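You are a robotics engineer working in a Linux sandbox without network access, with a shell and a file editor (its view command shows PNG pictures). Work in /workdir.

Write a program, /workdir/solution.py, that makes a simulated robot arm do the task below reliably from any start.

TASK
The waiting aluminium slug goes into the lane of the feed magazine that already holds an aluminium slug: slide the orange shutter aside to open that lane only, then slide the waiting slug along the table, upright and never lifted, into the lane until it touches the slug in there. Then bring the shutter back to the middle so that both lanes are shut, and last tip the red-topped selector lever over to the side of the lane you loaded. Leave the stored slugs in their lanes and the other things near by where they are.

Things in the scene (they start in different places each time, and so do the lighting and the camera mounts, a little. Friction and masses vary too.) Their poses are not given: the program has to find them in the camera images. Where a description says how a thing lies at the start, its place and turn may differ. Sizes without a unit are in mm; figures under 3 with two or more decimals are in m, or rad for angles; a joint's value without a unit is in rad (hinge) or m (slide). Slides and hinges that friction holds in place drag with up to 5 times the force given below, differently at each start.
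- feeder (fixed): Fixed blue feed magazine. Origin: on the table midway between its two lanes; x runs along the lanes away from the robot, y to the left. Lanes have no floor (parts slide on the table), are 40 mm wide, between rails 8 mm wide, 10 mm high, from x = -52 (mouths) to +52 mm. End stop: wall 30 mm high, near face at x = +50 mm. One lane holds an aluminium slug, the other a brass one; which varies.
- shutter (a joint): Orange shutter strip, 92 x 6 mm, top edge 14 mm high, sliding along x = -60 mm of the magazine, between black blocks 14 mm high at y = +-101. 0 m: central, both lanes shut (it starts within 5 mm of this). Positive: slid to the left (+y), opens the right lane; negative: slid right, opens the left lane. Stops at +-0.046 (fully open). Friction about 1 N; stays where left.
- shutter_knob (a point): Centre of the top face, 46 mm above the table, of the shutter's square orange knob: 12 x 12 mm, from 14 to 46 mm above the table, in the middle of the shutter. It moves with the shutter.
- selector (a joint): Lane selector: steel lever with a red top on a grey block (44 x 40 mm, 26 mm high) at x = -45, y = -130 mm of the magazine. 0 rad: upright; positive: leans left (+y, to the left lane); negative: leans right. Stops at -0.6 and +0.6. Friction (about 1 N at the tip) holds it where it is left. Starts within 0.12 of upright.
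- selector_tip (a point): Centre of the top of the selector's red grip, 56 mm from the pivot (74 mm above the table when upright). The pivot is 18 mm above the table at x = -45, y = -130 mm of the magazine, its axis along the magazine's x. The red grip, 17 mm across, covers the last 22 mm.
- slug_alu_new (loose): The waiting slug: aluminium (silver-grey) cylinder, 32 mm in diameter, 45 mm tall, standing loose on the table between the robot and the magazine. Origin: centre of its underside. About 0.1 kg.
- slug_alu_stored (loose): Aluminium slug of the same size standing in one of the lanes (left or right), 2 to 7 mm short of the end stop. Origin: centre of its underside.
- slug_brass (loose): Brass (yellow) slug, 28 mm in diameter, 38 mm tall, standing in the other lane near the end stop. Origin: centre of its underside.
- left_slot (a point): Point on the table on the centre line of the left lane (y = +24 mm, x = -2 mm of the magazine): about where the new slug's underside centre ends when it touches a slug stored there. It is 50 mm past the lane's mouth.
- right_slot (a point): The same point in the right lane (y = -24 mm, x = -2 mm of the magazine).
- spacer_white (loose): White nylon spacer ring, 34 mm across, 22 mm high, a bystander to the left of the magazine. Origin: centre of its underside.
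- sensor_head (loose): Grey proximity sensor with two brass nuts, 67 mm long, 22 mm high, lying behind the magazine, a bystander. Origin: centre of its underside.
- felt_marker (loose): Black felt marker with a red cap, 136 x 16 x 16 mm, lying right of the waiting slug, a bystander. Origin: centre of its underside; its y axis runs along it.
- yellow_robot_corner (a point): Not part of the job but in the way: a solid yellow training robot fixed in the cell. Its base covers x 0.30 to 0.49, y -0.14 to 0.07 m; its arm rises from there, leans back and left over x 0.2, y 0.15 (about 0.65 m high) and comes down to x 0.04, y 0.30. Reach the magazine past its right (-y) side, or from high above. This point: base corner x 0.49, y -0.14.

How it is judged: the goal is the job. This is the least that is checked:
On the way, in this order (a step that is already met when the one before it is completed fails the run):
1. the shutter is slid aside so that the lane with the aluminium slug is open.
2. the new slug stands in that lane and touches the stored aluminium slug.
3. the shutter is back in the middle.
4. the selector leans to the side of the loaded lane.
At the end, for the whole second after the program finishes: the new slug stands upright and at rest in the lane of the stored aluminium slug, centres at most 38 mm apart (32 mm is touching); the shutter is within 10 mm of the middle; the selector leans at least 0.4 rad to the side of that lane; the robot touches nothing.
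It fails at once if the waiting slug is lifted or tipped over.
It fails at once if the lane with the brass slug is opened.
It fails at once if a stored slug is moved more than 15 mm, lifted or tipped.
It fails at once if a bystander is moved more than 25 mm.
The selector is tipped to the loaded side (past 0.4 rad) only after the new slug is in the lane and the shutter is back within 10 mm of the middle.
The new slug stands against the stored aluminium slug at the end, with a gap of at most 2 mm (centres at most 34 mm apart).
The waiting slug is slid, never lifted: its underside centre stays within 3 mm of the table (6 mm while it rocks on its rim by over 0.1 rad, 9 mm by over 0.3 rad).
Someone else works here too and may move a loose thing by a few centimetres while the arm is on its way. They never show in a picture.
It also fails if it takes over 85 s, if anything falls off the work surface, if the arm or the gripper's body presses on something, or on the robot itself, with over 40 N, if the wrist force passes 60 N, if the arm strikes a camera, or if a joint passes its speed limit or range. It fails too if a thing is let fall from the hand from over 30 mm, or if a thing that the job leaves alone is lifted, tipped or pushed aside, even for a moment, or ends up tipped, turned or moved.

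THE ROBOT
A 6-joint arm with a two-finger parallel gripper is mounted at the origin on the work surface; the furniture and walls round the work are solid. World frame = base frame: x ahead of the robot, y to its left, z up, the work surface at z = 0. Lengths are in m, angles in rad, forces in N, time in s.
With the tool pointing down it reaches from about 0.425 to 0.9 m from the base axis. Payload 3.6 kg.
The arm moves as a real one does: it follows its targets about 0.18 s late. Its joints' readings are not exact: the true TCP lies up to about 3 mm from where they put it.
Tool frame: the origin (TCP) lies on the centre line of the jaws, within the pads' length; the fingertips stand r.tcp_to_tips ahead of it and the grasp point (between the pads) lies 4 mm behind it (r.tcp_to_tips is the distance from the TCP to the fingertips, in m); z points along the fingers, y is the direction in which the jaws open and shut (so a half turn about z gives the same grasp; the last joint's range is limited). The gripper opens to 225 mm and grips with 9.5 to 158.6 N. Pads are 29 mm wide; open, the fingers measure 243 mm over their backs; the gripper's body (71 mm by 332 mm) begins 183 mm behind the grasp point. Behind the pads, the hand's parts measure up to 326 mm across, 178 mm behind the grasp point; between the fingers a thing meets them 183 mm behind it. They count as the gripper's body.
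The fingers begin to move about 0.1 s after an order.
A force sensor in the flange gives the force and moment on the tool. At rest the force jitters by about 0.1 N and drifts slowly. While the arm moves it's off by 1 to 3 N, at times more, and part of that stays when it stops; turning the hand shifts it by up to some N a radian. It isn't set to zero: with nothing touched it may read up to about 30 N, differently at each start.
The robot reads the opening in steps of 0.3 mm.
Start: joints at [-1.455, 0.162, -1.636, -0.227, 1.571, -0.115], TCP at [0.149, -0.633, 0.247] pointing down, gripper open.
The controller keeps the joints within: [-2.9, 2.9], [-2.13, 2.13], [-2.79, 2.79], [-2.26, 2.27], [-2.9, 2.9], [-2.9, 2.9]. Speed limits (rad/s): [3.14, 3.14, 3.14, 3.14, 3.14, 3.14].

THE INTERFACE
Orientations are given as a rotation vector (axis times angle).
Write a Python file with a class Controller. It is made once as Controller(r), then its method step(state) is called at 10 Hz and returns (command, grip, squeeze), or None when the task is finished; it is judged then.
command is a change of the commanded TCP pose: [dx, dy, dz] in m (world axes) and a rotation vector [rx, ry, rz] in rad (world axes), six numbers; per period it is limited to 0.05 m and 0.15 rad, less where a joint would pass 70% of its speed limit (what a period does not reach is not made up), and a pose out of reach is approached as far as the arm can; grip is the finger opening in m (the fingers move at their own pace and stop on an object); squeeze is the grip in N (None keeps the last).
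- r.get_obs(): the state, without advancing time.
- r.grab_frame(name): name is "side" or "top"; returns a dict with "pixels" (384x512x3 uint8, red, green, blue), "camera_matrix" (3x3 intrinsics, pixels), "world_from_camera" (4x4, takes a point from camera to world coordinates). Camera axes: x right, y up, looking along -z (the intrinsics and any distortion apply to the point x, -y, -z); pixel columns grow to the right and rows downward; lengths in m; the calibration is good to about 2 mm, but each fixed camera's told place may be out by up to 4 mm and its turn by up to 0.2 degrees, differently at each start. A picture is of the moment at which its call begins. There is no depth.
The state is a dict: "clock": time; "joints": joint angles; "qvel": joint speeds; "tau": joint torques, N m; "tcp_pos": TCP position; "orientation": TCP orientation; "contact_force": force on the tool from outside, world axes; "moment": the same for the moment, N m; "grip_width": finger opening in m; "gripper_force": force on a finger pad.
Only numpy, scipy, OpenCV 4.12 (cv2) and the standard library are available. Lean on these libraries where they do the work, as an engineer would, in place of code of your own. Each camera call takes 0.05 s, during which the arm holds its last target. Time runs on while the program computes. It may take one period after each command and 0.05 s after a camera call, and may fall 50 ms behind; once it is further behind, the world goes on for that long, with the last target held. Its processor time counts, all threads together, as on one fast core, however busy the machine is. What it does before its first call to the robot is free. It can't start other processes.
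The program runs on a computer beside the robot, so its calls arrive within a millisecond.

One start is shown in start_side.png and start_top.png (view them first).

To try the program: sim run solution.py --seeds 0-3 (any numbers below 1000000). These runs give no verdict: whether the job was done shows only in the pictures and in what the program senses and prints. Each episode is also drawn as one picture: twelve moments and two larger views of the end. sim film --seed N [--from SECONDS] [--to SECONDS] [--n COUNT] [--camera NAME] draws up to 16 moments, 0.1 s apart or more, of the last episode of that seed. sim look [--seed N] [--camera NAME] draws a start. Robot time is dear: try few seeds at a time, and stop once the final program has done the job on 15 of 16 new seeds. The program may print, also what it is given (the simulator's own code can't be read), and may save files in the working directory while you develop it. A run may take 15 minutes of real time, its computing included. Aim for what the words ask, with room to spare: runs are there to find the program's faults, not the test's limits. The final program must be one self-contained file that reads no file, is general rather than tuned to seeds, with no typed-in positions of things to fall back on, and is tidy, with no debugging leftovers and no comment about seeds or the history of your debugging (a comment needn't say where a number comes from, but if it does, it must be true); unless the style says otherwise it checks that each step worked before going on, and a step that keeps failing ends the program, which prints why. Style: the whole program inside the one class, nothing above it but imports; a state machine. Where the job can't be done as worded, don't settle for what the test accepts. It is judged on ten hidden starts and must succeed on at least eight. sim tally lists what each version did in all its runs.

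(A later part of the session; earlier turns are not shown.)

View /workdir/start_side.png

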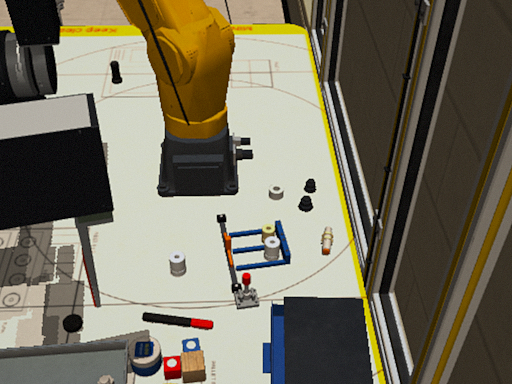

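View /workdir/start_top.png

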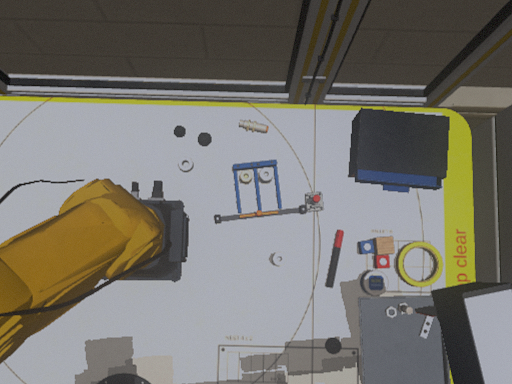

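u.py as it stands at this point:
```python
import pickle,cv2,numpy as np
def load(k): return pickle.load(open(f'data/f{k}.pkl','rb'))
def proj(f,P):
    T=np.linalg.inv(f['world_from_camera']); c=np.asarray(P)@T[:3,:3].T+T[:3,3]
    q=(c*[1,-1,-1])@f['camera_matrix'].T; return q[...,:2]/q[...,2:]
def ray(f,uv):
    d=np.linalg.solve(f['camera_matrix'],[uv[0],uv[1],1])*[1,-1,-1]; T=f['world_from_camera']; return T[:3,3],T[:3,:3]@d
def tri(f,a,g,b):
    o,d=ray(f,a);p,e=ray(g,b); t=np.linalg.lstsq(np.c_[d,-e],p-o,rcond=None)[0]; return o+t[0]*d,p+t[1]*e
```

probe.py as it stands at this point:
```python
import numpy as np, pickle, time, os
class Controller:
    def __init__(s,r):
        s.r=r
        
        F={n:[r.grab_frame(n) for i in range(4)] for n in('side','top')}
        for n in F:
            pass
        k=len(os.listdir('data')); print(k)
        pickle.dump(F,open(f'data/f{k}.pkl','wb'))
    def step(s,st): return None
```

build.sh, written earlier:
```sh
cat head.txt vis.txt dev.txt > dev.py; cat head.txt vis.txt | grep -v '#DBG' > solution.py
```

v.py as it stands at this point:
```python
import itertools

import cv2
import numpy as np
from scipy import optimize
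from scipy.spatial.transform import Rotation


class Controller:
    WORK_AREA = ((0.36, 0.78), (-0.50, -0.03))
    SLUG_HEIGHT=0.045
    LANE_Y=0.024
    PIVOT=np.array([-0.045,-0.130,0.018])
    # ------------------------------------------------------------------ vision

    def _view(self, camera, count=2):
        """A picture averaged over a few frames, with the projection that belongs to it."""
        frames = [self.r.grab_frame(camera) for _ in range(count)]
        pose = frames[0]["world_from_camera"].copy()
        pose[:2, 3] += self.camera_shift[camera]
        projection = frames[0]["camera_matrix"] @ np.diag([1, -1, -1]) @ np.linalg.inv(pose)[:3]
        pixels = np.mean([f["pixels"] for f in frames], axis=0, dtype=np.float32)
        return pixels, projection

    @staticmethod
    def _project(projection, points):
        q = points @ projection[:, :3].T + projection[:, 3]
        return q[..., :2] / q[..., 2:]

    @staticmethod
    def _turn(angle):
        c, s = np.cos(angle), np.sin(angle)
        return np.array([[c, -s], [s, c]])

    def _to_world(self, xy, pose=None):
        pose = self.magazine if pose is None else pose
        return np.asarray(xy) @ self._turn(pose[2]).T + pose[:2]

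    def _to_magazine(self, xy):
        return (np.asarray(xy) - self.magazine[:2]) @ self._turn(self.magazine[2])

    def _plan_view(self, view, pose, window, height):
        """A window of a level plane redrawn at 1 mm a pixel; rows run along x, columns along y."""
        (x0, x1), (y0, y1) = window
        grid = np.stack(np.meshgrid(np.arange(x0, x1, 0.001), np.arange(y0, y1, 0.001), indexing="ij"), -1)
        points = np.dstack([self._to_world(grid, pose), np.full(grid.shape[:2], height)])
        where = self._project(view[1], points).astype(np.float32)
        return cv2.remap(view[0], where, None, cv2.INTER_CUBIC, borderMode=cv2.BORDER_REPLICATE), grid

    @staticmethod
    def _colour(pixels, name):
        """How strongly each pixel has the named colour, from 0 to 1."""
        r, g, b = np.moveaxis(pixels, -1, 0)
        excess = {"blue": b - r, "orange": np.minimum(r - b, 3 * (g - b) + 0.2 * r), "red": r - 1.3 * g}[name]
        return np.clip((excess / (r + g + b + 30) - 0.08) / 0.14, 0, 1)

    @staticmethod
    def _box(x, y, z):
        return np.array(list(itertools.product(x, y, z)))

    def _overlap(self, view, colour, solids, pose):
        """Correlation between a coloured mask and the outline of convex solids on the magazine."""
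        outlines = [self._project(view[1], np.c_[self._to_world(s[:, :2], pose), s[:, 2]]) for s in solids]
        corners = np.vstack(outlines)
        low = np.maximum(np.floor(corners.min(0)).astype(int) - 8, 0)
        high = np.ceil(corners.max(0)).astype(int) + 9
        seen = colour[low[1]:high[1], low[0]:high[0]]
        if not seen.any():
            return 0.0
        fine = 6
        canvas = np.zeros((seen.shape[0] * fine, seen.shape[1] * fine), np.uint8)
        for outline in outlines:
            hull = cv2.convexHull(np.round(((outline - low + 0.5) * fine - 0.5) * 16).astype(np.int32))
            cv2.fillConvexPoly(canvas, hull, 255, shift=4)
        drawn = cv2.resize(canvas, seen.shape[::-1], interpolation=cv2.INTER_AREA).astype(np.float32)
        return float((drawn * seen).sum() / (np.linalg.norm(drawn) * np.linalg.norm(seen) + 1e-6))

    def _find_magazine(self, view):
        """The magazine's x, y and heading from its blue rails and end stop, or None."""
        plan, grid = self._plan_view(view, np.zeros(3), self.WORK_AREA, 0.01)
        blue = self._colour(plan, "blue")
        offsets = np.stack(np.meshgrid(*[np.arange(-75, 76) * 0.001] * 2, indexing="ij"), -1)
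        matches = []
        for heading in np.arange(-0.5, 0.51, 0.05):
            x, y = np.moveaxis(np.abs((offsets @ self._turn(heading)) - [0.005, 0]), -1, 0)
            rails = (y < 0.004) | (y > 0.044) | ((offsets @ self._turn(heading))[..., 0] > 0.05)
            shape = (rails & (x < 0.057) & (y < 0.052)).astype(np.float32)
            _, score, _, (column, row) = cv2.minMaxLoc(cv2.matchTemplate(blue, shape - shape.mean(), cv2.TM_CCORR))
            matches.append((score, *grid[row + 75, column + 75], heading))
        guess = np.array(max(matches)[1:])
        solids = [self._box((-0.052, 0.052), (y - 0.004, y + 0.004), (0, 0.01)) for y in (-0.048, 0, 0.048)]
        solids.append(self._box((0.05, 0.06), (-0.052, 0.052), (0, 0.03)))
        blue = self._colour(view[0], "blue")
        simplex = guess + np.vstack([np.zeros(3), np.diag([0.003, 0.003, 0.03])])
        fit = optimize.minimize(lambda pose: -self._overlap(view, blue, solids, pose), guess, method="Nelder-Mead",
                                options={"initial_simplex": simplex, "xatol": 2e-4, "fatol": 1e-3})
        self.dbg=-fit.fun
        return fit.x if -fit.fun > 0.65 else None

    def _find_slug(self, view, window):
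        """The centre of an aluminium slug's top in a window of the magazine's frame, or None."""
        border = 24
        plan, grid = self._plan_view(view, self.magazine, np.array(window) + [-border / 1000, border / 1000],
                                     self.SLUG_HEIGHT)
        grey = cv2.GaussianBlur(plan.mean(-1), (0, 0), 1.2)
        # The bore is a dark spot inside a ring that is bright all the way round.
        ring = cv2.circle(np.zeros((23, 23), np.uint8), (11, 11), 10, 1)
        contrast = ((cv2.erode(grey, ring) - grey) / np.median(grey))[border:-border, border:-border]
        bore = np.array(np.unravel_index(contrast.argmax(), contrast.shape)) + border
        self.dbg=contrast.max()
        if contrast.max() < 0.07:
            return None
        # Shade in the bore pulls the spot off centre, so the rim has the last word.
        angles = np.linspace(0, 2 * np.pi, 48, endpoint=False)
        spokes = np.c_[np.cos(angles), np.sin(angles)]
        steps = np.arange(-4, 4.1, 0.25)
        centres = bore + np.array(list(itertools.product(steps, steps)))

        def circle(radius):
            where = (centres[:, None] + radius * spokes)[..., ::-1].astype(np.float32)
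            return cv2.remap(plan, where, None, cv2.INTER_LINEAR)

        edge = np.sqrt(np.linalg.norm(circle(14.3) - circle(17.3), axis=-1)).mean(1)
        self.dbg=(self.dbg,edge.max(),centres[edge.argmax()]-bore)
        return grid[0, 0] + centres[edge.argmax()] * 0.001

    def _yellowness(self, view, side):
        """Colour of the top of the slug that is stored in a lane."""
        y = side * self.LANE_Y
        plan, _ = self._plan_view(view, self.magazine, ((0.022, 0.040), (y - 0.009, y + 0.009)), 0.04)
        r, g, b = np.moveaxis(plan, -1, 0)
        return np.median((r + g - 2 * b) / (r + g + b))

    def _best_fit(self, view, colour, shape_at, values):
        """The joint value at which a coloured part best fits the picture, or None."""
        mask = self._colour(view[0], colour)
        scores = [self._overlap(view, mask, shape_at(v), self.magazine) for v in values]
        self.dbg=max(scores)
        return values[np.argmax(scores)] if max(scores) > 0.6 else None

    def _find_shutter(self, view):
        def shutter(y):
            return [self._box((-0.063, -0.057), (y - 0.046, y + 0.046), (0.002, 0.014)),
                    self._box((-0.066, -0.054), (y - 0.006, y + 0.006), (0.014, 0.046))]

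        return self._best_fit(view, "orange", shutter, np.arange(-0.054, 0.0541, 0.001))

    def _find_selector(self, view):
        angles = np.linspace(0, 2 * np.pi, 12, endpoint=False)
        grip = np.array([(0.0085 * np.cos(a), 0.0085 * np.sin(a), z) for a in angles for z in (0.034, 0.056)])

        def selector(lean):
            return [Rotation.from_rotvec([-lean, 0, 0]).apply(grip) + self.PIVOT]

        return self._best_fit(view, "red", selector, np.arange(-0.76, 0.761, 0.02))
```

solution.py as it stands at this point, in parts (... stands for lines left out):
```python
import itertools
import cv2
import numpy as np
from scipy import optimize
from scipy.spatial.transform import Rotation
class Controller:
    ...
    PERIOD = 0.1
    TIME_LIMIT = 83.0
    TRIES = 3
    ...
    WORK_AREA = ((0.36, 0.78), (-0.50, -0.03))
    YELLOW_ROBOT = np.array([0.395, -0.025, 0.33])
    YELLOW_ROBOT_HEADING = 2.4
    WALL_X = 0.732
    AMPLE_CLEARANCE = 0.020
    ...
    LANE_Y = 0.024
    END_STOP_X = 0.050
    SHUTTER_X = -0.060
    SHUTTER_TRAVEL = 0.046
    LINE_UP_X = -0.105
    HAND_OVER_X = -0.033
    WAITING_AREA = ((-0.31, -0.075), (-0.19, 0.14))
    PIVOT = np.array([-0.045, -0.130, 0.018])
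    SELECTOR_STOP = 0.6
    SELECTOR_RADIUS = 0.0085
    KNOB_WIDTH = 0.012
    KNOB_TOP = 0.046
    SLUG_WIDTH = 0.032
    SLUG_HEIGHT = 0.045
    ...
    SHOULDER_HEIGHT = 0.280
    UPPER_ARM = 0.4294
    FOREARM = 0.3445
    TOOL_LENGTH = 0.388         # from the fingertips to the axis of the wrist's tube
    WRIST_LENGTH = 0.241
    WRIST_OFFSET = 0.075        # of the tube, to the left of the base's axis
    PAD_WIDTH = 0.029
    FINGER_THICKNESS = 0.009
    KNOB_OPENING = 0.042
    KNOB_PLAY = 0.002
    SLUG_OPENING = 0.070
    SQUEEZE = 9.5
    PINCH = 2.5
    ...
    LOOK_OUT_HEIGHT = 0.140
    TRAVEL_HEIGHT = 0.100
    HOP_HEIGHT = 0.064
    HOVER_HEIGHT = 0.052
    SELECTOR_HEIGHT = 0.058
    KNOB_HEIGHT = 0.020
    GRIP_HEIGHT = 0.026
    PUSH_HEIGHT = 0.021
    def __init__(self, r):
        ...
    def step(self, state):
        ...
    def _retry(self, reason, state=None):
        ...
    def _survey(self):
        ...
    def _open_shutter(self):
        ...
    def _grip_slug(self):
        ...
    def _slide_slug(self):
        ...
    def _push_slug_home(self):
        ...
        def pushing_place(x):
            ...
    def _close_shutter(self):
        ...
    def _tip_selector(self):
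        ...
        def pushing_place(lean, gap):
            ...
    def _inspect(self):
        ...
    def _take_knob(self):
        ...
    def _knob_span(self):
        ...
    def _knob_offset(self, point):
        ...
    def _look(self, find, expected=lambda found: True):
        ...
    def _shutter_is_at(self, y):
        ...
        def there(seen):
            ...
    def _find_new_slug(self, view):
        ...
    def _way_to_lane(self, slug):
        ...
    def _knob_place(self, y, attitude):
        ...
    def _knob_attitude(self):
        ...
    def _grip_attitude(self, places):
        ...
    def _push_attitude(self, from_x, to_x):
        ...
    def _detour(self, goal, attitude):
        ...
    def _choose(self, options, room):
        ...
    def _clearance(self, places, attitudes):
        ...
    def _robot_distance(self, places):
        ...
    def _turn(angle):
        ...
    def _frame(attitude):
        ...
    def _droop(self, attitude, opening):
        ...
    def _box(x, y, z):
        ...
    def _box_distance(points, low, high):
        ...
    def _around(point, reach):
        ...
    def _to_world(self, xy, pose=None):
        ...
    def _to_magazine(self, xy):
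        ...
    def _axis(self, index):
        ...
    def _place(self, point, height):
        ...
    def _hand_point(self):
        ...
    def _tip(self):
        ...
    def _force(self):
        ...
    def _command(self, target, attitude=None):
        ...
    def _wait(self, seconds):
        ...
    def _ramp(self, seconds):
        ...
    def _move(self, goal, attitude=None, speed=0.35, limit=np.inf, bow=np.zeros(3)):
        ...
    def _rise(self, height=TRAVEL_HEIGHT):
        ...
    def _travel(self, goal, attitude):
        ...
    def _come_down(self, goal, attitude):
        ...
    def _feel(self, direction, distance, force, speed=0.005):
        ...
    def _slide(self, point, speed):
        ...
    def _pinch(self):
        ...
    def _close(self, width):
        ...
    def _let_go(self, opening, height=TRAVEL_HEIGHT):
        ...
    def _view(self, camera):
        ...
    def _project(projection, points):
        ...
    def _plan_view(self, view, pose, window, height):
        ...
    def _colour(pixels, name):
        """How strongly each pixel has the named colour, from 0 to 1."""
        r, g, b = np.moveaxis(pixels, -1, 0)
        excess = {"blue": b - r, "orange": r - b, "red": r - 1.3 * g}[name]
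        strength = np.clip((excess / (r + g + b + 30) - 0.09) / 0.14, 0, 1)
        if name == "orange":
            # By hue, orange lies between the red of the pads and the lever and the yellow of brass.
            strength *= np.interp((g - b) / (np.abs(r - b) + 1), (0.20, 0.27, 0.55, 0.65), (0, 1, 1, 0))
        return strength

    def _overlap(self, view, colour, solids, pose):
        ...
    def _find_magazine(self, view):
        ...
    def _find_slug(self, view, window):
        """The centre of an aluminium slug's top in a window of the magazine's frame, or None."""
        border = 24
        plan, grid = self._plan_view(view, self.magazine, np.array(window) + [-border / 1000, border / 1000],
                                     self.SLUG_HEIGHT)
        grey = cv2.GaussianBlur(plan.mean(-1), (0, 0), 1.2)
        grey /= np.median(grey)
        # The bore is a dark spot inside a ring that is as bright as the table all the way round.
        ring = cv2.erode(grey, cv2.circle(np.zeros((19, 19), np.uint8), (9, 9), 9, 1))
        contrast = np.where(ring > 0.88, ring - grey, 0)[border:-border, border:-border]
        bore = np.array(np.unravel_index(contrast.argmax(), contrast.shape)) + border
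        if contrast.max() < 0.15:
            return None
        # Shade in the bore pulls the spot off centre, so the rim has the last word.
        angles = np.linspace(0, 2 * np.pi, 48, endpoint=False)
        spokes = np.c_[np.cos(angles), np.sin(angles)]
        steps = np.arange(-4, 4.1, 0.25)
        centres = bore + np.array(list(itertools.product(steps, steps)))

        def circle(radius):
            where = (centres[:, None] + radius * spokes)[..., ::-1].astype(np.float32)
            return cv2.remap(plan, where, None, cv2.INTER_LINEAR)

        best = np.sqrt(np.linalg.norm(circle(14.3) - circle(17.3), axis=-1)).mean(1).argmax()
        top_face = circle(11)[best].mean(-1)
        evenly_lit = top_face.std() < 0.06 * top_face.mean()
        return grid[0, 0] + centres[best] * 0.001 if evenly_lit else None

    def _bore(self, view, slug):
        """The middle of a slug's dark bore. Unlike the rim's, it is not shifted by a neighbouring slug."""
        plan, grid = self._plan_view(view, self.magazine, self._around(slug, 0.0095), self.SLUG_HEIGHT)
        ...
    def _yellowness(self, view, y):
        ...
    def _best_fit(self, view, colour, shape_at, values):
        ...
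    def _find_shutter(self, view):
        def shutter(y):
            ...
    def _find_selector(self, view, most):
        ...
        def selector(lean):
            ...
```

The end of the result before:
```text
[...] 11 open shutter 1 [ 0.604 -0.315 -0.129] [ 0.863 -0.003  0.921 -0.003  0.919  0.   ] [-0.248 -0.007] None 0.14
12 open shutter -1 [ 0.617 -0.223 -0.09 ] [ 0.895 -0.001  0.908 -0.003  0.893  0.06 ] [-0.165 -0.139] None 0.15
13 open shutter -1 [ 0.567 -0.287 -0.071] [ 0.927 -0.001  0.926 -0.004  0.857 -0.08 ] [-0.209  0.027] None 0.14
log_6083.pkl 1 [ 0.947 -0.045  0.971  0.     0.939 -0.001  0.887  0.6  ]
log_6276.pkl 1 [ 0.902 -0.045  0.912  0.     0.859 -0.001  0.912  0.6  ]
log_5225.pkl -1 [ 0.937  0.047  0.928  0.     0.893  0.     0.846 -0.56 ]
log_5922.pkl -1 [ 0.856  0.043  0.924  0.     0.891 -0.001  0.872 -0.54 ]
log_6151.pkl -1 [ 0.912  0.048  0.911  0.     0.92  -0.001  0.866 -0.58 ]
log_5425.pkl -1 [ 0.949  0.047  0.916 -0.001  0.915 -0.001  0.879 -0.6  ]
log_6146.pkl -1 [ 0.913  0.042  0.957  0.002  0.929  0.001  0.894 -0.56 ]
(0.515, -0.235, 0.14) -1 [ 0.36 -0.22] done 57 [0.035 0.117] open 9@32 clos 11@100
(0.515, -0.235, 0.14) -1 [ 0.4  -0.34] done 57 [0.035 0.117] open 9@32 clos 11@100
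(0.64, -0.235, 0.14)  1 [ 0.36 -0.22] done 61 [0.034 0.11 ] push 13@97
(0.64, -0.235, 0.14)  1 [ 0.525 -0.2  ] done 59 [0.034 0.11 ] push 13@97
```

```bash
cd /workdir; sim run solution.py --seeds 200-207 | grep -v -E 'drawn|printed'
```

```text
seed 200: ran (64.42 s, 0.22 s of it while the program computed)
  peaks (forces smoothed over 0.04 s; joint_speed as a share of its limit): {'wrist_N': 12.88, 'joint_speed': 0.35}
    Done: left lane loaded, slugs' centres 32.6 mm apart, shutter at -1 mm, selector at 0.58 rad.
seed 201: ran (63.93 s, 0.33 s of it while the program computed)
  peaks (forces smoothed over 0.04 s; joint_speed as a share of its limit): {'wrist_N': 17.89, 'joint_speed': 0.39}
    Trying again after state 'inspect': the shutter, the selector or a loaded slug is not to be seen.
    Trying again after state 'inspect': the shutter, the selector or a loaded slug is not to be seen.
    Stopped in state 'inspect': the shutter, the selector or a loaded slug is not to be seen.
seed 202: ran (61.32 s, 0.22 s of it while the program computed)
  peaks (forces smoothed over 0.04 s; joint_speed as a share of its limit): {'wrist_N': 13.78, 'joint_speed': 0.41}
    Done: right lane loaded, slugs' centres 32.3 mm apart, shutter at -1 mm, selector at -0.58 rad.
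seed 203: ran (64.28 s, 0.28 s of it while the program computed)
  peaks (forces smoothed over 0.04 s; joint_speed as a share of its limit): {'wrist_N': 14.13, 'joint_speed': 0.39}; upsets: ['slug_alu_new was moved 23 mm at 1.9 s']
    Done: left lane loaded, slugs' centres 32.2 mm apart, shutter at -1 mm, selector at 0.60 rad.
seed 204: ran (66.46 s, 0.26 s of it while the program computed)
  peaks (forces smoothed over 0.04 s; joint_speed as a share of its limit): {'wrist_N': 18.61, 'joint_speed': 0.37}
    Trying again after state 'inspect': the shutter, the selector or a loaded slug is not to be seen.
    Trying again after state 'inspect': the shutter, the selector or a loaded slug is not to be seen.
    Stopped in state 'inspect': the shutter, the selector or a loaded slug is not to be seen.
seed 205: ran (62.07 s, 0.27 s of it while the program computed)
  peaks (forces smoothed over 0.04 s; joint_speed as a share of its limit): {'wrist_N': 15.56, 'joint_speed': 0.4}; upsets: ['slug_alu_new was moved 21 mm at 1.9 s']
    Done: left lane loaded, slugs' centres 32.2 mm apart, shutter at -1 mm, selector at 0.58 rad.
seed 206: ran (64.71 s, 0.21 s of it while the program computed)
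  peaks (forces smoothed over 0.04 s; joint_speed as a share of its limit): {'wrist_N': 14.61, 'joint_speed': 0.4}; upsets: ['slug_alu_new was moved 22 mm at 2.0 s']
    Done: right lane loaded, slugs' centres 32.2 mm apart, shutter at -1 mm, selector at -0.56 rad.
seed 207: ran (65.07 s, 0.22 s of it while the program computed)
  peaks (forces smoothed over 0.04 s; joint_speed as a share of its limit): {'wrist_N': 15.82, 'joint_speed': 0.41}; upsets: ['slug_alu_new was moved 16 mm at 1.5 s']
    Done: right lane loaded, slugs' centres 32.3 mm apart, shutter at -1 mm, selector at -0.56 rad.
8 run
```

```bash
cd /workdir; python3 -c "
import cv2,glob,numpy as np
a=[cv2.imread(glob.glob(f'pics/film_*_{k}.png')[0])[675:] for k in (201,204)]
cv2.imwrite('A.png',cv2.resize(np.vstack([np.hstack([i[130:330,220:450],i[190:390,780:1010]]) for i in a]),None,fx=3.5,fy=3.5,interpolation=cv2.INTER_CUBIC))"; rm log_*; sim run dev.py --seeds 201,204 | grep log_; cat > ins.py <<'E'
from u import *
import solution,dry,glob,itertools
exec(open('fp.py').read().split('def show')[0])
c=solution.Controller(dry.Rb())
for f in glob.glob('log_*'):
    L,V,M,side=pickle.load(open(f,'rb'));c.magazine=M;t=V[-1][2]
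    print(f,c._find_shutter(t),c._find_selector(t,.66))
    for x,r in ((.032,.01),(0,.012)): w=c._around((x,side*.024),r);print(c._find_slug(t,w),feat(c,t,w),feat(c,V[-4][2],w))
E
python3 ins.py
```

View /workdir/A.png

```text
    log_5686.pkl [ 0.56867828 -0.26988158  0.03316263]
    log_5951.pkl [ 0.59512255 -0.231771   -0.07704505]
log_5951.pkl -0.001999999999999953 0.5800000000000011
[0.033 0.023] (array([0.034, 0.024]), '0.28 rim 10.6 br 1.27 sd 0.01') (array([0.029, 0.025]), '0.20 rim 8.5 br 1.12 sd 0.24')
[0.    0.025] (array([0.002, 0.024]), '0.15 rim 9.6 br 1.12 sd 0.01') (array([-0.005,  0.028]), '0.00 rim 3.8 br 1.00 sd 0.02')
log_5686.pkl None 0.6000000000000011
[0.033 0.024] (array([0.035, 0.023]), '0.37 rim 8.5 br 1.14 sd 0.01') (array([0.033, 0.024]), '0.52 rim 8.4 br 1.28 sd 0.12')
[-0.001  0.021] (array([0.003, 0.023]), '0.30 rim 7.2 br 1.07 sd 0.01') (array([0.   , 0.024]), '0.19 rim 5.9 br 1.12 sd 0.03')
```

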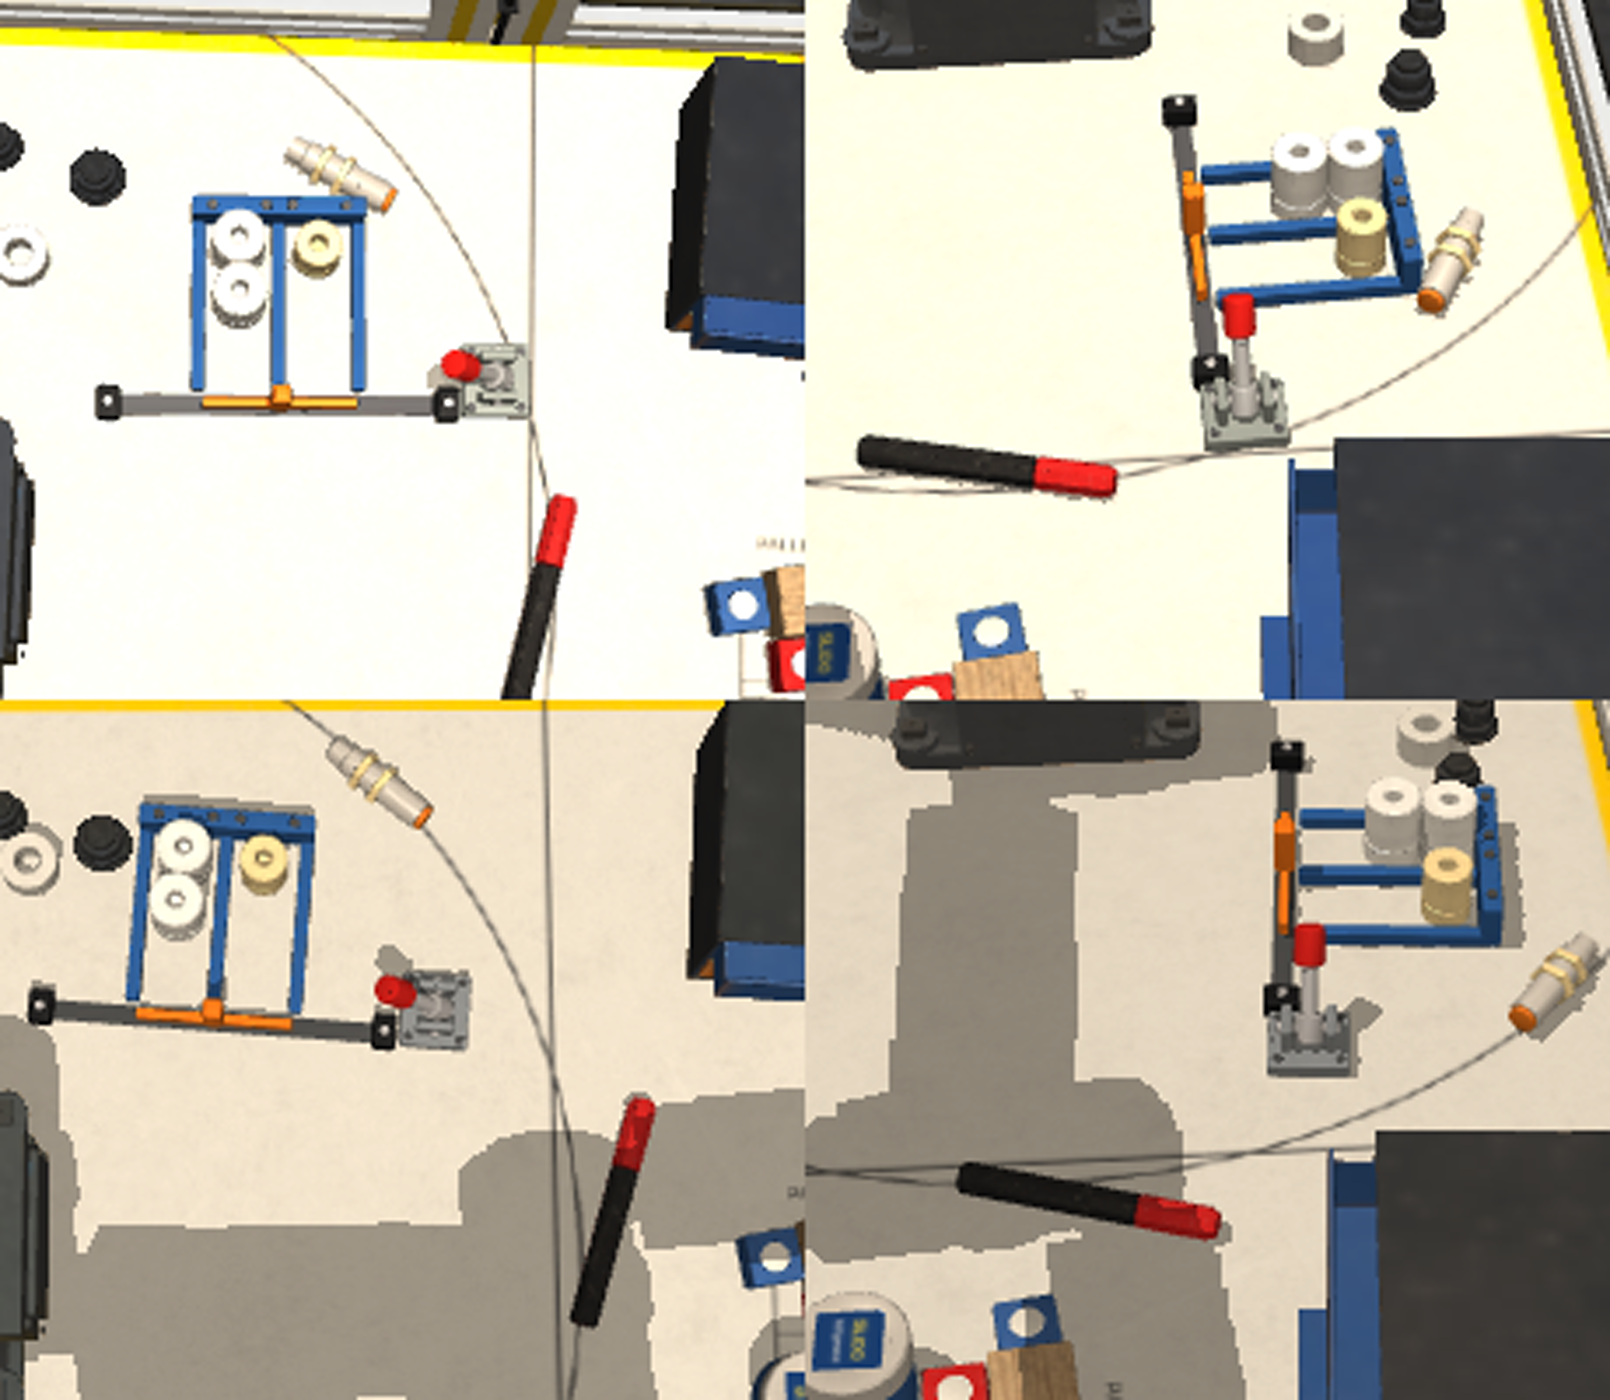

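```bash
cd /workdir; python3 - <<'E'
def edit(fn,pairs):
    h=open(fn).read()
    for a,b in pairs:
        assert h.count(a)==1,a
        h=h.replace(a,b)
    open(fn,'w').write(h)
edit('vis.txt',[('''        excess = {"blue": b - r, "orange": r - b, "red": r - 1.3 * g}[name]
        strength = np.clip((excess / (r + g + b + 30) - 0.09) / 0.14, 0, 1)
''','''        excess, least = {"blue": (b - r, 0.09), "orange": (r - b, 0.14), "red": (r - 1.3 * g, 0.09)}[name]
        strength = np.clip((excess / (r + g + b + 30) - least) / 0.14, 0, 1)
'''),('''            # By hue, orange lies between the red of the pads and the lever and the yellow of brass.
            strength *= np.interp((g - b) / (np.abs(r - b) + 1), (0.20, 0.27, 0.55, 0.65), (0, 1, 1, 0))
''','''            # Its share of green tells orange from the red of the pads and the lever.
            strength *= np.interp((g - b) / (np.abs(r - b) + 1), (0.20, 0.27), (0, 1))
'''),("contrast.max() < 0.15","contrast.max() < 0.07"),
('''        best = np.sqrt(np.linalg.norm(circle(14.3) - circle(17.3), axis=-1)).mean(1).argmax()
        top_face = circle(11)[best].mean(-1)
''','''        rim = np.sqrt(np.linalg.norm(circle(14.3) - circle(17.3), axis=-1)).mean(1)
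        top_face = circle(11)[rim.argmax()].mean(-1)
'''),("centres[best] * 0.001 if evenly_lit else","centres[rim.argmax()] * 0.001 if evenly_lit and rim.max() > 4.5 else")])
E
sh build.sh; cat > probe.py <<'E'
import pickle
class Controller:
    def __init__(s,r):
        F={n:[r.grab_frame(n) for i in range(4)] for n in('side','top')}
        pickle.dump(F,open('data/g%d.pkl'%(abs(F['top'][0]['world_from_camera'][0,3])*1e7),'wb'))
    def step(s,st): return None
E
sim run probe.py --seeds 300-339 | tail -1; cat > all.py <<'E'
from u import *
import solution,dry,glob,itertools
exec(open('fp.py').read().split('def show')[0])
np.set_printoptions(precision=2,suppress=True,linewidth=220);Ms=[]
def sc(c,fn,*a):
    c._best_fit=lambda v,col,sh,vals:max((c._overlap(v,m,sh(x),c.magazine+k*c._axis(0)),x*(1000 if col=='orange' else 1)) for m in [c._colour(v[0],col)] for x in vals for k in (-.0025,0,.0025))
    o=fn(*a);del c._best_fit;return o
for f in sorted(glob.glob('data/*')):
    F=pickle.load(open(f,'rb'));r=dry.Rb();it=iter(range(999));r.grab_frame=lambda n:F[n][next(it)%4]
    c=solution.Controller(r)
    while c.state=='survey': c.step(r.get_obs())
    if c.state=='failed': print(f,'FAILED');continue
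    s,t=c._view('side'),c._view('top');p=c._find_new_slug(s);Ms.append(np.r_[c.magazine,c._to_world(p),p])
    w=c._around((.03,c.lane_y),.016);q=c._find_slug(t,c._around(p,.01))
    print(f[5:13],'%2d'%c.side,'y %.2f'%abs(c._yellowness(t,.024)-c._yellowness(t,-.024)),np.array([sc(c,c._find_shutter,s),sc(c,c._find_shutter,t),sc(c,c._find_selector,t,.3)]).ravel(),'W',feat(c,s,c.WAITING_AREA)[1],'T',feat(c,t,w)[1],'S',feat(c,s,w)[1],None if q is None else ((p-q)*1000).round(1))
print(np.min(Ms,0)*1000,np.max(Ms,0)*1000,sep='\n')
E
python3 all.py; python3 ins.py
```

```text
40 run
f0.pkl -1 y 0.19 [0.94 7.   0.9  5.   0.93 0.  ] W 0.47 rim 7.4 br 1.11 sd 0.01 T 0.50 rim 10.9 br 1.17 sd 0.01 S 0.83 rim 12.3 br 1.67 sd 0.02 [ 0.8 -0.5]
f1.pkl -1 y 0.19 [0.93 2.   0.93 2.   0.93 0.04] W 0.67 rim 7.4 br 1.10 sd 0.01 T 0.41 rim 10.4 br 1.23 sd 0.01 S 0.97 rim 9.7 br 1.57 sd 0.03 [-1.5  0. ]
f10.pkl -1 y 0.18 [ 0.95  3.    0.91  1.    0.88 -0.1 ] W 0.35 rim 6.9 br 1.08 sd 0.01 T 0.42 rim 10.1 br 1.16 sd 0.01 S 0.50 rim 9.3 br 1.40 sd 0.02 [-1.3 -0.8]
f11.pkl  1 y 0.19 [ 0.86 -3.    0.9  -3.    0.92  0.  ] W 0.44 rim 7.2 br 1.09 sd 0.01 T 0.69 rim 11.4 br 1.47 sd 0.01 S 0.51 rim 8.2 br 1.16 sd 0.02 [-3.2 -0.5]
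f12.pkl -1 y 0.17 [ 0.89 -1.    0.89 -3.    0.89  0.06] W 0.70 rim 7.9 br 1.06 sd 0.01 T 0.36 rim 10.4 br 1.07 sd 0.01 S 1.19 rim 12.8 br 1.72 sd 0.01 [ 2.3 -1.5]
f13.pkl -1 y 0.20 [ 0.92 -2.    0.9  -5.    0.86 -0.08] W 0.65 rim 7.5 br 1.08 sd 0.02 T 0.44 rim 10.3 br 1.25 sd 0.01 S 1.01 rim 12.2 br 1.72 sd 0.02 [-0.5  0.8]
f2.pkl -1 y 0.19 [ 0.96 -3.    0.89 -4.    0.89 -0.08] W 0.71 rim 9.4 br 1.15 sd 0.01 T 0.70 rim 11.0 br 1.51 sd 0.01 S 1.11 rim 12.2 br 1.78 sd 0.02 [-1.3 -1.3]
f3.pkl -1 y 0.19 [ 0.96  3.    0.9   2.    0.9  -0.04] W 0.79 rim 7.6 br 1.11 sd 0.02 T 0.44 rim 11.5 br 1.15 sd 0.01 S 1.21 rim 12.5 br 1.82 sd 0.02 [ 0.3 -1. ]
f4.pkl -1 y 0.17 [ 0.93 -2.    0.9  -3.    0.9   0.02] W 0.62 rim 6.5 br 1.02 sd 0.01 T 0.34 rim 10.3 br 1.07 sd 0.01 S 0.85 rim 11.7 br 1.49 sd 0.01 [-0.8 -0.8]
f5.pkl  1 y 0.19 [ 0.87 -2.    0.86 -5.    0.9   0.06] W 0.68 rim 7.4 br 1.03 sd 0.02 T 0.39 rim 10.1 br 1.11 sd 0.01 S 0.66 rim 8.1 br 1.04 sd 0.01 [-3.  -0.5]
f6.pkl  1 y 0.09 [ 0.92  3.    0.78 -1.    0.83  0.02] W 0.56 rim 6.5 br 1.00 sd 0.01 T 0.43 rim 9.0 br 1.09 sd 0.01 S 0.75 rim 11.1 br 1.36 sd 0.01 [0.8 1.5]
f7.pkl -1 y 0.17 [ 0.86  1.    0.91  0.    0.92 -0.02] W 0.72 rim 8.1 br 1.02 sd 0.01 T 0.36 rim 9.9 br 1.07 sd 0.01 S 1.04 rim 12.3 br 1.61 sd 0.02 [ 0.8 -1.3]
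f8.pkl  1 y 0.14 [ 0.91 -3.    0.87 -5.    0.92 -0.02] W 0.59 rim 7.3 br 1.04 sd 0.01 T 0.58 rim 9.9 br 1.24 sd 0.01 S 0.65 rim 9.0 br 1.05 sd 0.01 [0.5 0.3]
f9.pkl  1 y 0.22 [ 0.92  1.    0.9  -1.    0.93  0.02] W 0.54 rim 6.8 br 1.03 sd 0.01 T 0.40 rim 10.5 br 1.07 sd 0.01 S 0.50 rim 8.7 br 1.04 sd 0.01 [-0.3  0.3]
g2839583 -1 y 0.22 [ 0.9   6.    0.86  4.    0.91 -0.14] W 0.69 rim 7.1 br 1.04 sd 0.02 T 0.38 rim 9.6 br 1.14 sd 0.01 S 1.15 rim 11.8 br 1.75 sd 0.02 [1. 0.]
g2843660  1 y 0.18 [0.89 4.   0.91 2.   0.84 0.06] W 0.93 rim 7.7 br 1.93 sd 0.01 T 0.39 rim 10.4 br 1.27 sd 0.01 S 0.49 rim 9.3 br 1.09 sd 0.01 [-0.5 -0.3]
g2856245 -1 y 0.17 [0.91 5.   0.91 3.   0.91 0.06] W 0.58 rim 7.0 br 1.05 sd 0.02 T 0.34 rim 9.8 br 1.10 sd 0.01 S 0.88 rim 9.9 br 1.74 sd 0.02 [ 1.  -2.5]
g2863868  1 y 0.19 [ 0.95  3.    0.89  1.    0.88 -0.08] W 0.38 rim 7.4 br 1.74 sd 0.01 T 0.55 rim 10.1 br 1.41 sd 0.01 S 0.22 rim 8.0 br 1.10 sd 0.01 [0.3 0. ]
g2864022  1 y 0.18 [ 0.92  2.    0.95  1.    0.94 -0.06] W 0.61 rim 7.4 br 1.12 sd 0.02 T 0.65 rim 8.9 br 1.49 sd 0.01 S 0.60 rim 7.4 br 1.13 sd 0.02 [ 0.3 -0.3]
g2865187  1 y 0.17 [ 0.94  0.    0.9  -3.    0.85  0.1 ] W 0.54 rim 7.5 br 1.11 sd 0.01 T 0.65 rim 9.7 br 1.36 sd 0.01 S 0.58 rim 8.0 br 1.12 sd 0.02 [-0.8  2.5]
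g2865745  1 y 0.18 [0.93 2.   0.91 0.   0.93 0.04] W 0.55 rim 7.8 br 1.08 sd 0.02 T 0.74 rim 11.5 br 1.50 sd 0.01 S 0.63 rim 9.1 br 1.18 sd 0.01 [0.5 0. ]
g2869236  1 y 0.22 [ 0.88  2.    0.9  -1.    0.89  0.06] W 0.70 rim 8.0 br 1.09 sd 0.01 T 0.73 rim 10.8 br 1.30 sd 0.01 S 1.00 rim 9.7 br 1.39 sd 0.01 [1.3 0.5]
g2878215  1 y 0.18 [ 0.91 -2.    0.97 -2.    0.88  0.  ] W 0.72 rim 7.6 br 1.10 sd 0.02 T 0.41 rim 10.5 br 1.25 sd 0.01 S 0.70 rim 7.7 br 1.10 sd 0.02 [-2.3 -0.5]
g2886653  1 y 0.19 [ 0.9   1.    0.85 -1.    0.86  0.08] W 0.69 rim 7.1 br 1.04 sd 0.02 T 0.29 rim 9.1 br 1.09 sd 0.01 S 0.64 rim 7.7 br 1.03 sd 0.02 [-1.   0.3]
g2891215  1 y 0.14 [ 0.91  2.    0.81 -1.    0.81 -0.04] W 0.59 rim 6.9 br 1.02 sd 0.02 T 0.32 rim 8.5 br 1.07 sd 0.01 S 0.57 rim 9.3 br 1.02 sd 0.01 [-0.8  0. ]
g2898913 -1 y 0.23 [0.87 4.   0.91 1.   0.91 0.1 ] W 0.74 rim 8.2 br 1.05 sd 0.01 T 0.36 rim 9.9 br 1.13 sd 0.01 S 1.35 rim 13.3 br 1.88 sd 0.01 [-0.5 -0.8]
g2899236 -1 y 0.23 [ 0.9  -2.    0.89 -4.    0.88 -0.08] W 0.62 rim 7.1 br 1.09 sd 0.02 T 0.66 rim 10.9 br 1.30 sd 0.01 S 1.18 rim 12.1 br 1.88 sd 0.02 [ 1.  -1.5]
g2915143 -1 y 0.16 [ 0.92 -5.    0.87 -5.    0.87  0.06] W 0.60 rim 7.2 br 1.11 sd 0.01 T 0.46 rim 9.6 br 1.24 sd 0.01 S 0.96 rim 12.0 br 1.82 sd 0.02 [ 0.8 -1.3]
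g2918290 -1 y 0.18 [ 0.92  3.    0.91  2.    0.85 -0.06] W 0.58 rim 7.3 br 1.05 sd 0.02 T 0.81 rim 11.0 br 1.42 sd 0.01 S 1.14 rim 12.6 br 1.95 sd 0.02 [-0.8 -0.5]
Trying again after state 'survey': the magazine is not to be seen.
Trying again after state 'survey': the magazine is not to be seen.
Stopped in state 'survey': the magazine is not to be seen.
data/g2918779.pkl FAILED
g2927145 -1 y 0.12 [ 0.86  5.    0.91  5.    0.91 -0.08] W 0.65 rim 6.9 br 1.03 sd 0.01 T 0.36 rim 9.7 br 1.05 sd 0.01 S 0.97 rim 11.7 br 1.68 sd 0.01 [ 1.  -3.2]
g2939612 -1 y 0.23 [ 0.93  1.    0.9  -1.    0.89  0.1 ] W 0.57 rim 6.9 br 1.08 sd 0.01 T 0.46 rim 11.4 br 1.16 sd 0.01 S 0.97 rim 11.9 br 1.80 sd 0.02 [ 0.8 -1.8]
g2942034 -1 y 0.18 [0.91 5.   0.89 3.   0.9  0.02] W 0.71 rim 7.7 br 1.08 sd 0.01 T 0.96 rim 11.1 br 1.67 sd 0.02 S 1.35 rim 13.0 br 2.07 sd 0.02 [1. 0.]
g2942974  1 y 0.23 [ 0.95  0.    0.92 -1.    0.92 -0.04] W 0.57 rim 7.0 br 1.05 sd 0.01 T 0.30 rim 10.3 br 1.10 sd 0.01 S 0.50 rim 8.8 br 1.09 sd 0.01 [-2.3  1.5]
g2949405 -1 y 0.22 [ 0.92 -3.    0.91 -4.    0.91  0.  ] W 0.72 rim 7.3 br 1.09 sd 0.01 T 0.36 rim 10.2 br 1.09 sd 0.01 S 1.24 rim 10.5 br 1.86 sd 0.01 [0.3 0.3]
g2964154 -1 y 0.16 [ 0.91 -3.    0.88 -4.    0.85  0.08] W 0.70 rim 7.4 br 1.07 sd 0.01 T 0.50 rim 9.2 br 1.15 sd 0.01 S 1.30 rim 13.1 br 1.99 sd 0.02 [1.8 0. ]
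g2989668  1 y 0.24 [ 0.92  7.    0.92  3.    0.92 -0.06] W 0.59 rim 6.9 br 1.04 sd 0.01 T 0.29 rim 9.7 br 1.05 sd 0.00 S 0.59 rim 8.0 br 1.04 sd 0.01 [-1.5  0.3]
g2990151 -1 y 0.23 [0.9  3.   0.89 1.   0.93 0.02] W 0.61 rim 7.2 br 1.05 sd 0.01 T 0.31 rim 9.5 br 1.11 sd 0.01 S 1.00 rim 13.1 br 1.70 sd 0.01 [ 0.3 -2.2]
g2992098  1 y 0.03 [ 0.96  2.    0.76 -1.    0.79  0.08] W 0.59 rim 6.4 br 1.00 sd 0.02 T 0.42 rim 8.8 br 1.08 sd 0.01 S 0.71 rim 10.0 br 1.07 sd 0.02 [ 0.8 -2.5]
g3041869 -1 y 0.15 [0.86 2.   0.88 1.   0.92 0.02] W 0.68 rim 7.5 br 0.99 sd 0.02 T 0.72 rim 11.0 br 1.30 sd 0.01 S 1.50 rim 13.3 br 2.01 sd 0.02 [-0.3 -0.5]
g3048803  1 y 0.19 [ 0.87  8.    0.82  4.    0.88 -0.04] W 0.59 rim 6.9 br 1.02 sd 0.01 T 0.37 rim 9.4 br 1.11 sd 0.01 S 0.68 rim 9.9 br 1.17 sd 0.01 [1.3 4.3]
g3060747  1 y 0.20 [0.95 2.   0.94 1.   0.91 0.02] W 0.44 rim 6.6 br 1.02 sd 0.01 T 0.38 rim 9.6 br 1.18 sd 0.01 S 0.47 rim 8.0 br 1.04 sd 0.01 [-1.  0.]
g3061359  1 y 0.17 [ 0.96  5.    0.9   3.    0.88 -0.02] W 0.14 rim 2.3 br 0.72 sd 0.12 T 0.72 rim 9.5 br 1.59 sd 0.02 S 0.34 rim 9.1 br 1.05 sd 0.02 [ 0.5 -1.3]
g3075028  1 y 0.15 [0.89 5.   0.91 2.   0.91 0.06] W 0.63 rim 7.2 br 1.03 sd 0.01 T 0.35 rim 10.5 br 1.05 sd 0.01 S 0.70 rim 8.6 br 1.14 sd 0.01 [-1.5  0.5]
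g3077596 -1 y 0.22 [ 0.93  0.    0.9  -1.    0.87  0.12] W 0.60 rim 7.0 br 1.05 sd 0.02 T 0.55 rim 10.0 br 1.26 sd 0.01 S 1.11 rim 12.1 br 1.88 sd 0.01 [-0.3 -0.5]
g3078732 -1 y 0.19 [ 0.94  7.    0.92  5.    0.91 -0.02] W 0.52 rim 7.5 br 1.07 sd 0.01 T 0.60 rim 10.5 br 1.34 sd 0.01 S 0.84 rim 11.1 br 1.70 sd 0.02 [ 0.  -0.3]
g3100525 -1 y 0.23 [ 0.92 -2.    0.9  -4.    0.9   0.06] W 0.64 rim 7.2 br 1.04 sd 0.01 T 0.56 rim 10.3 br 1.22 sd 0.01 S 1.09 rim 11.7 br 1.82 sd 0.02 [-2.  -0.5]
g3135340  1 y 0.22 [ 0.91  0.    0.89 -1.    0.83 -0.06] W 0.68 rim 7.6 br 1.03 sd 0.01 T 0.43 rim 9.8 br 1.22 sd 0.01 S 0.71 rim 11.6 br 1.11 sd 0.01 [-0.3 -0.8]
g3137388 -1 y 0.21 [ 0.84  1.    0.86 -1.    0.8  -0.12] W 0.79 rim 7.3 br 1.02 sd 0.02 T 0.31 rim 10.1 br 1.12 sd 0.01 S 1.60 rim 13.0 br 2.13 sd 0.01 [-0.3 -1.5]
g3158710 -1 y 0.16 [ 0.95  1.    0.94  1.    0.78 -0.08] W 0.50 rim 6.9 br 1.09 sd 0.02 T 0.30 rim 7.8 br 1.09 sd 0.01 S 0.41 rim 8.3 br 1.33 sd 0.02 [ 0.  -1.8]
g3166293  1 y 0.22 [ 0.91 -5.    0.91 -5.    0.87 -0.1 ] W 0.60 rim 7.6 br 1.07 sd 0.01 T 0.37 rim 10.7 br 1.21 sd 0.01 S 0.80 rim 10.8 br 1.27 sd 0.02 [-1.  0.]
g3178326  1 y 0.15 [0.89 4.   0.82 2.   0.83 0.1 ] W 0.64 rim 7.0 br 1.04 sd 0.02 T 0.56 rim 9.8 br 1.35 sd 0.01 S 0.73 rim 11.9 br 1.22 sd 0.02 [0.8 1. ]
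g3196045  1 y 0.22 [ 0.93  3.    0.87  0.    0.88 -0.1 ] W 0.46 rim 7.1 br 1.07 sd 0.02 T 0.37 rim 9.5 br 1.12 sd 0.01 S 0.50 rim 8.5 br 1.09 sd 0.01 [0.3 0.8]
g3259154  1 y 0.19 [ 0.95  6.    0.82  3.    0.74 -0.08] W 0.24 rim 7.1 br 1.05 sd 0.01 T 0.61 rim 9.8 br 1.37 sd 0.01 S 0.38 rim 8.9 br 1.03 sd 0.01 [-0.3  0. ]
[ 517.36 -344.2  -137.98  350.28 -371.89 -247.75 -155.75]
[ 637.72 -213.66  132.09  484.21 -197.83 -109.25   78.75]
log_5951.pkl -0.001999999999999953 0.5800000000000011
[0.033 0.023] (array([0.034, 0.024]), '0.28 rim 10.6 br 1.27 sd 0.01') (array([0.029, 0.025]), '0.20 rim 8.5 br 1.12 sd 0.24')
[0.    0.025] (array([0.002, 0.024]), '0.15 rim 9.6 br 1.12 sd 0.01') (array([-0.005,  0.028]), '0.00 rim 3.8 br 1.00 sd 0.02')
log_5686.pkl -0.0009999999999999523 0.6000000000000011
[0.033 0.024] (array([0.035, 0.023]), '0.37 rim 8.5 br 1.14 sd 0.01') (array([0.033, 0.024]), '0.52 rim 8.4 br 1.28 sd 0.12')
[-0.001  0.021] (array([0.003, 0.023]), '0.30 rim 7.2 br 1.07 sd 0.01') (array([0.   , 0.024]), '0.19 rim 5.9 br 1.12 sd 0.03')
```

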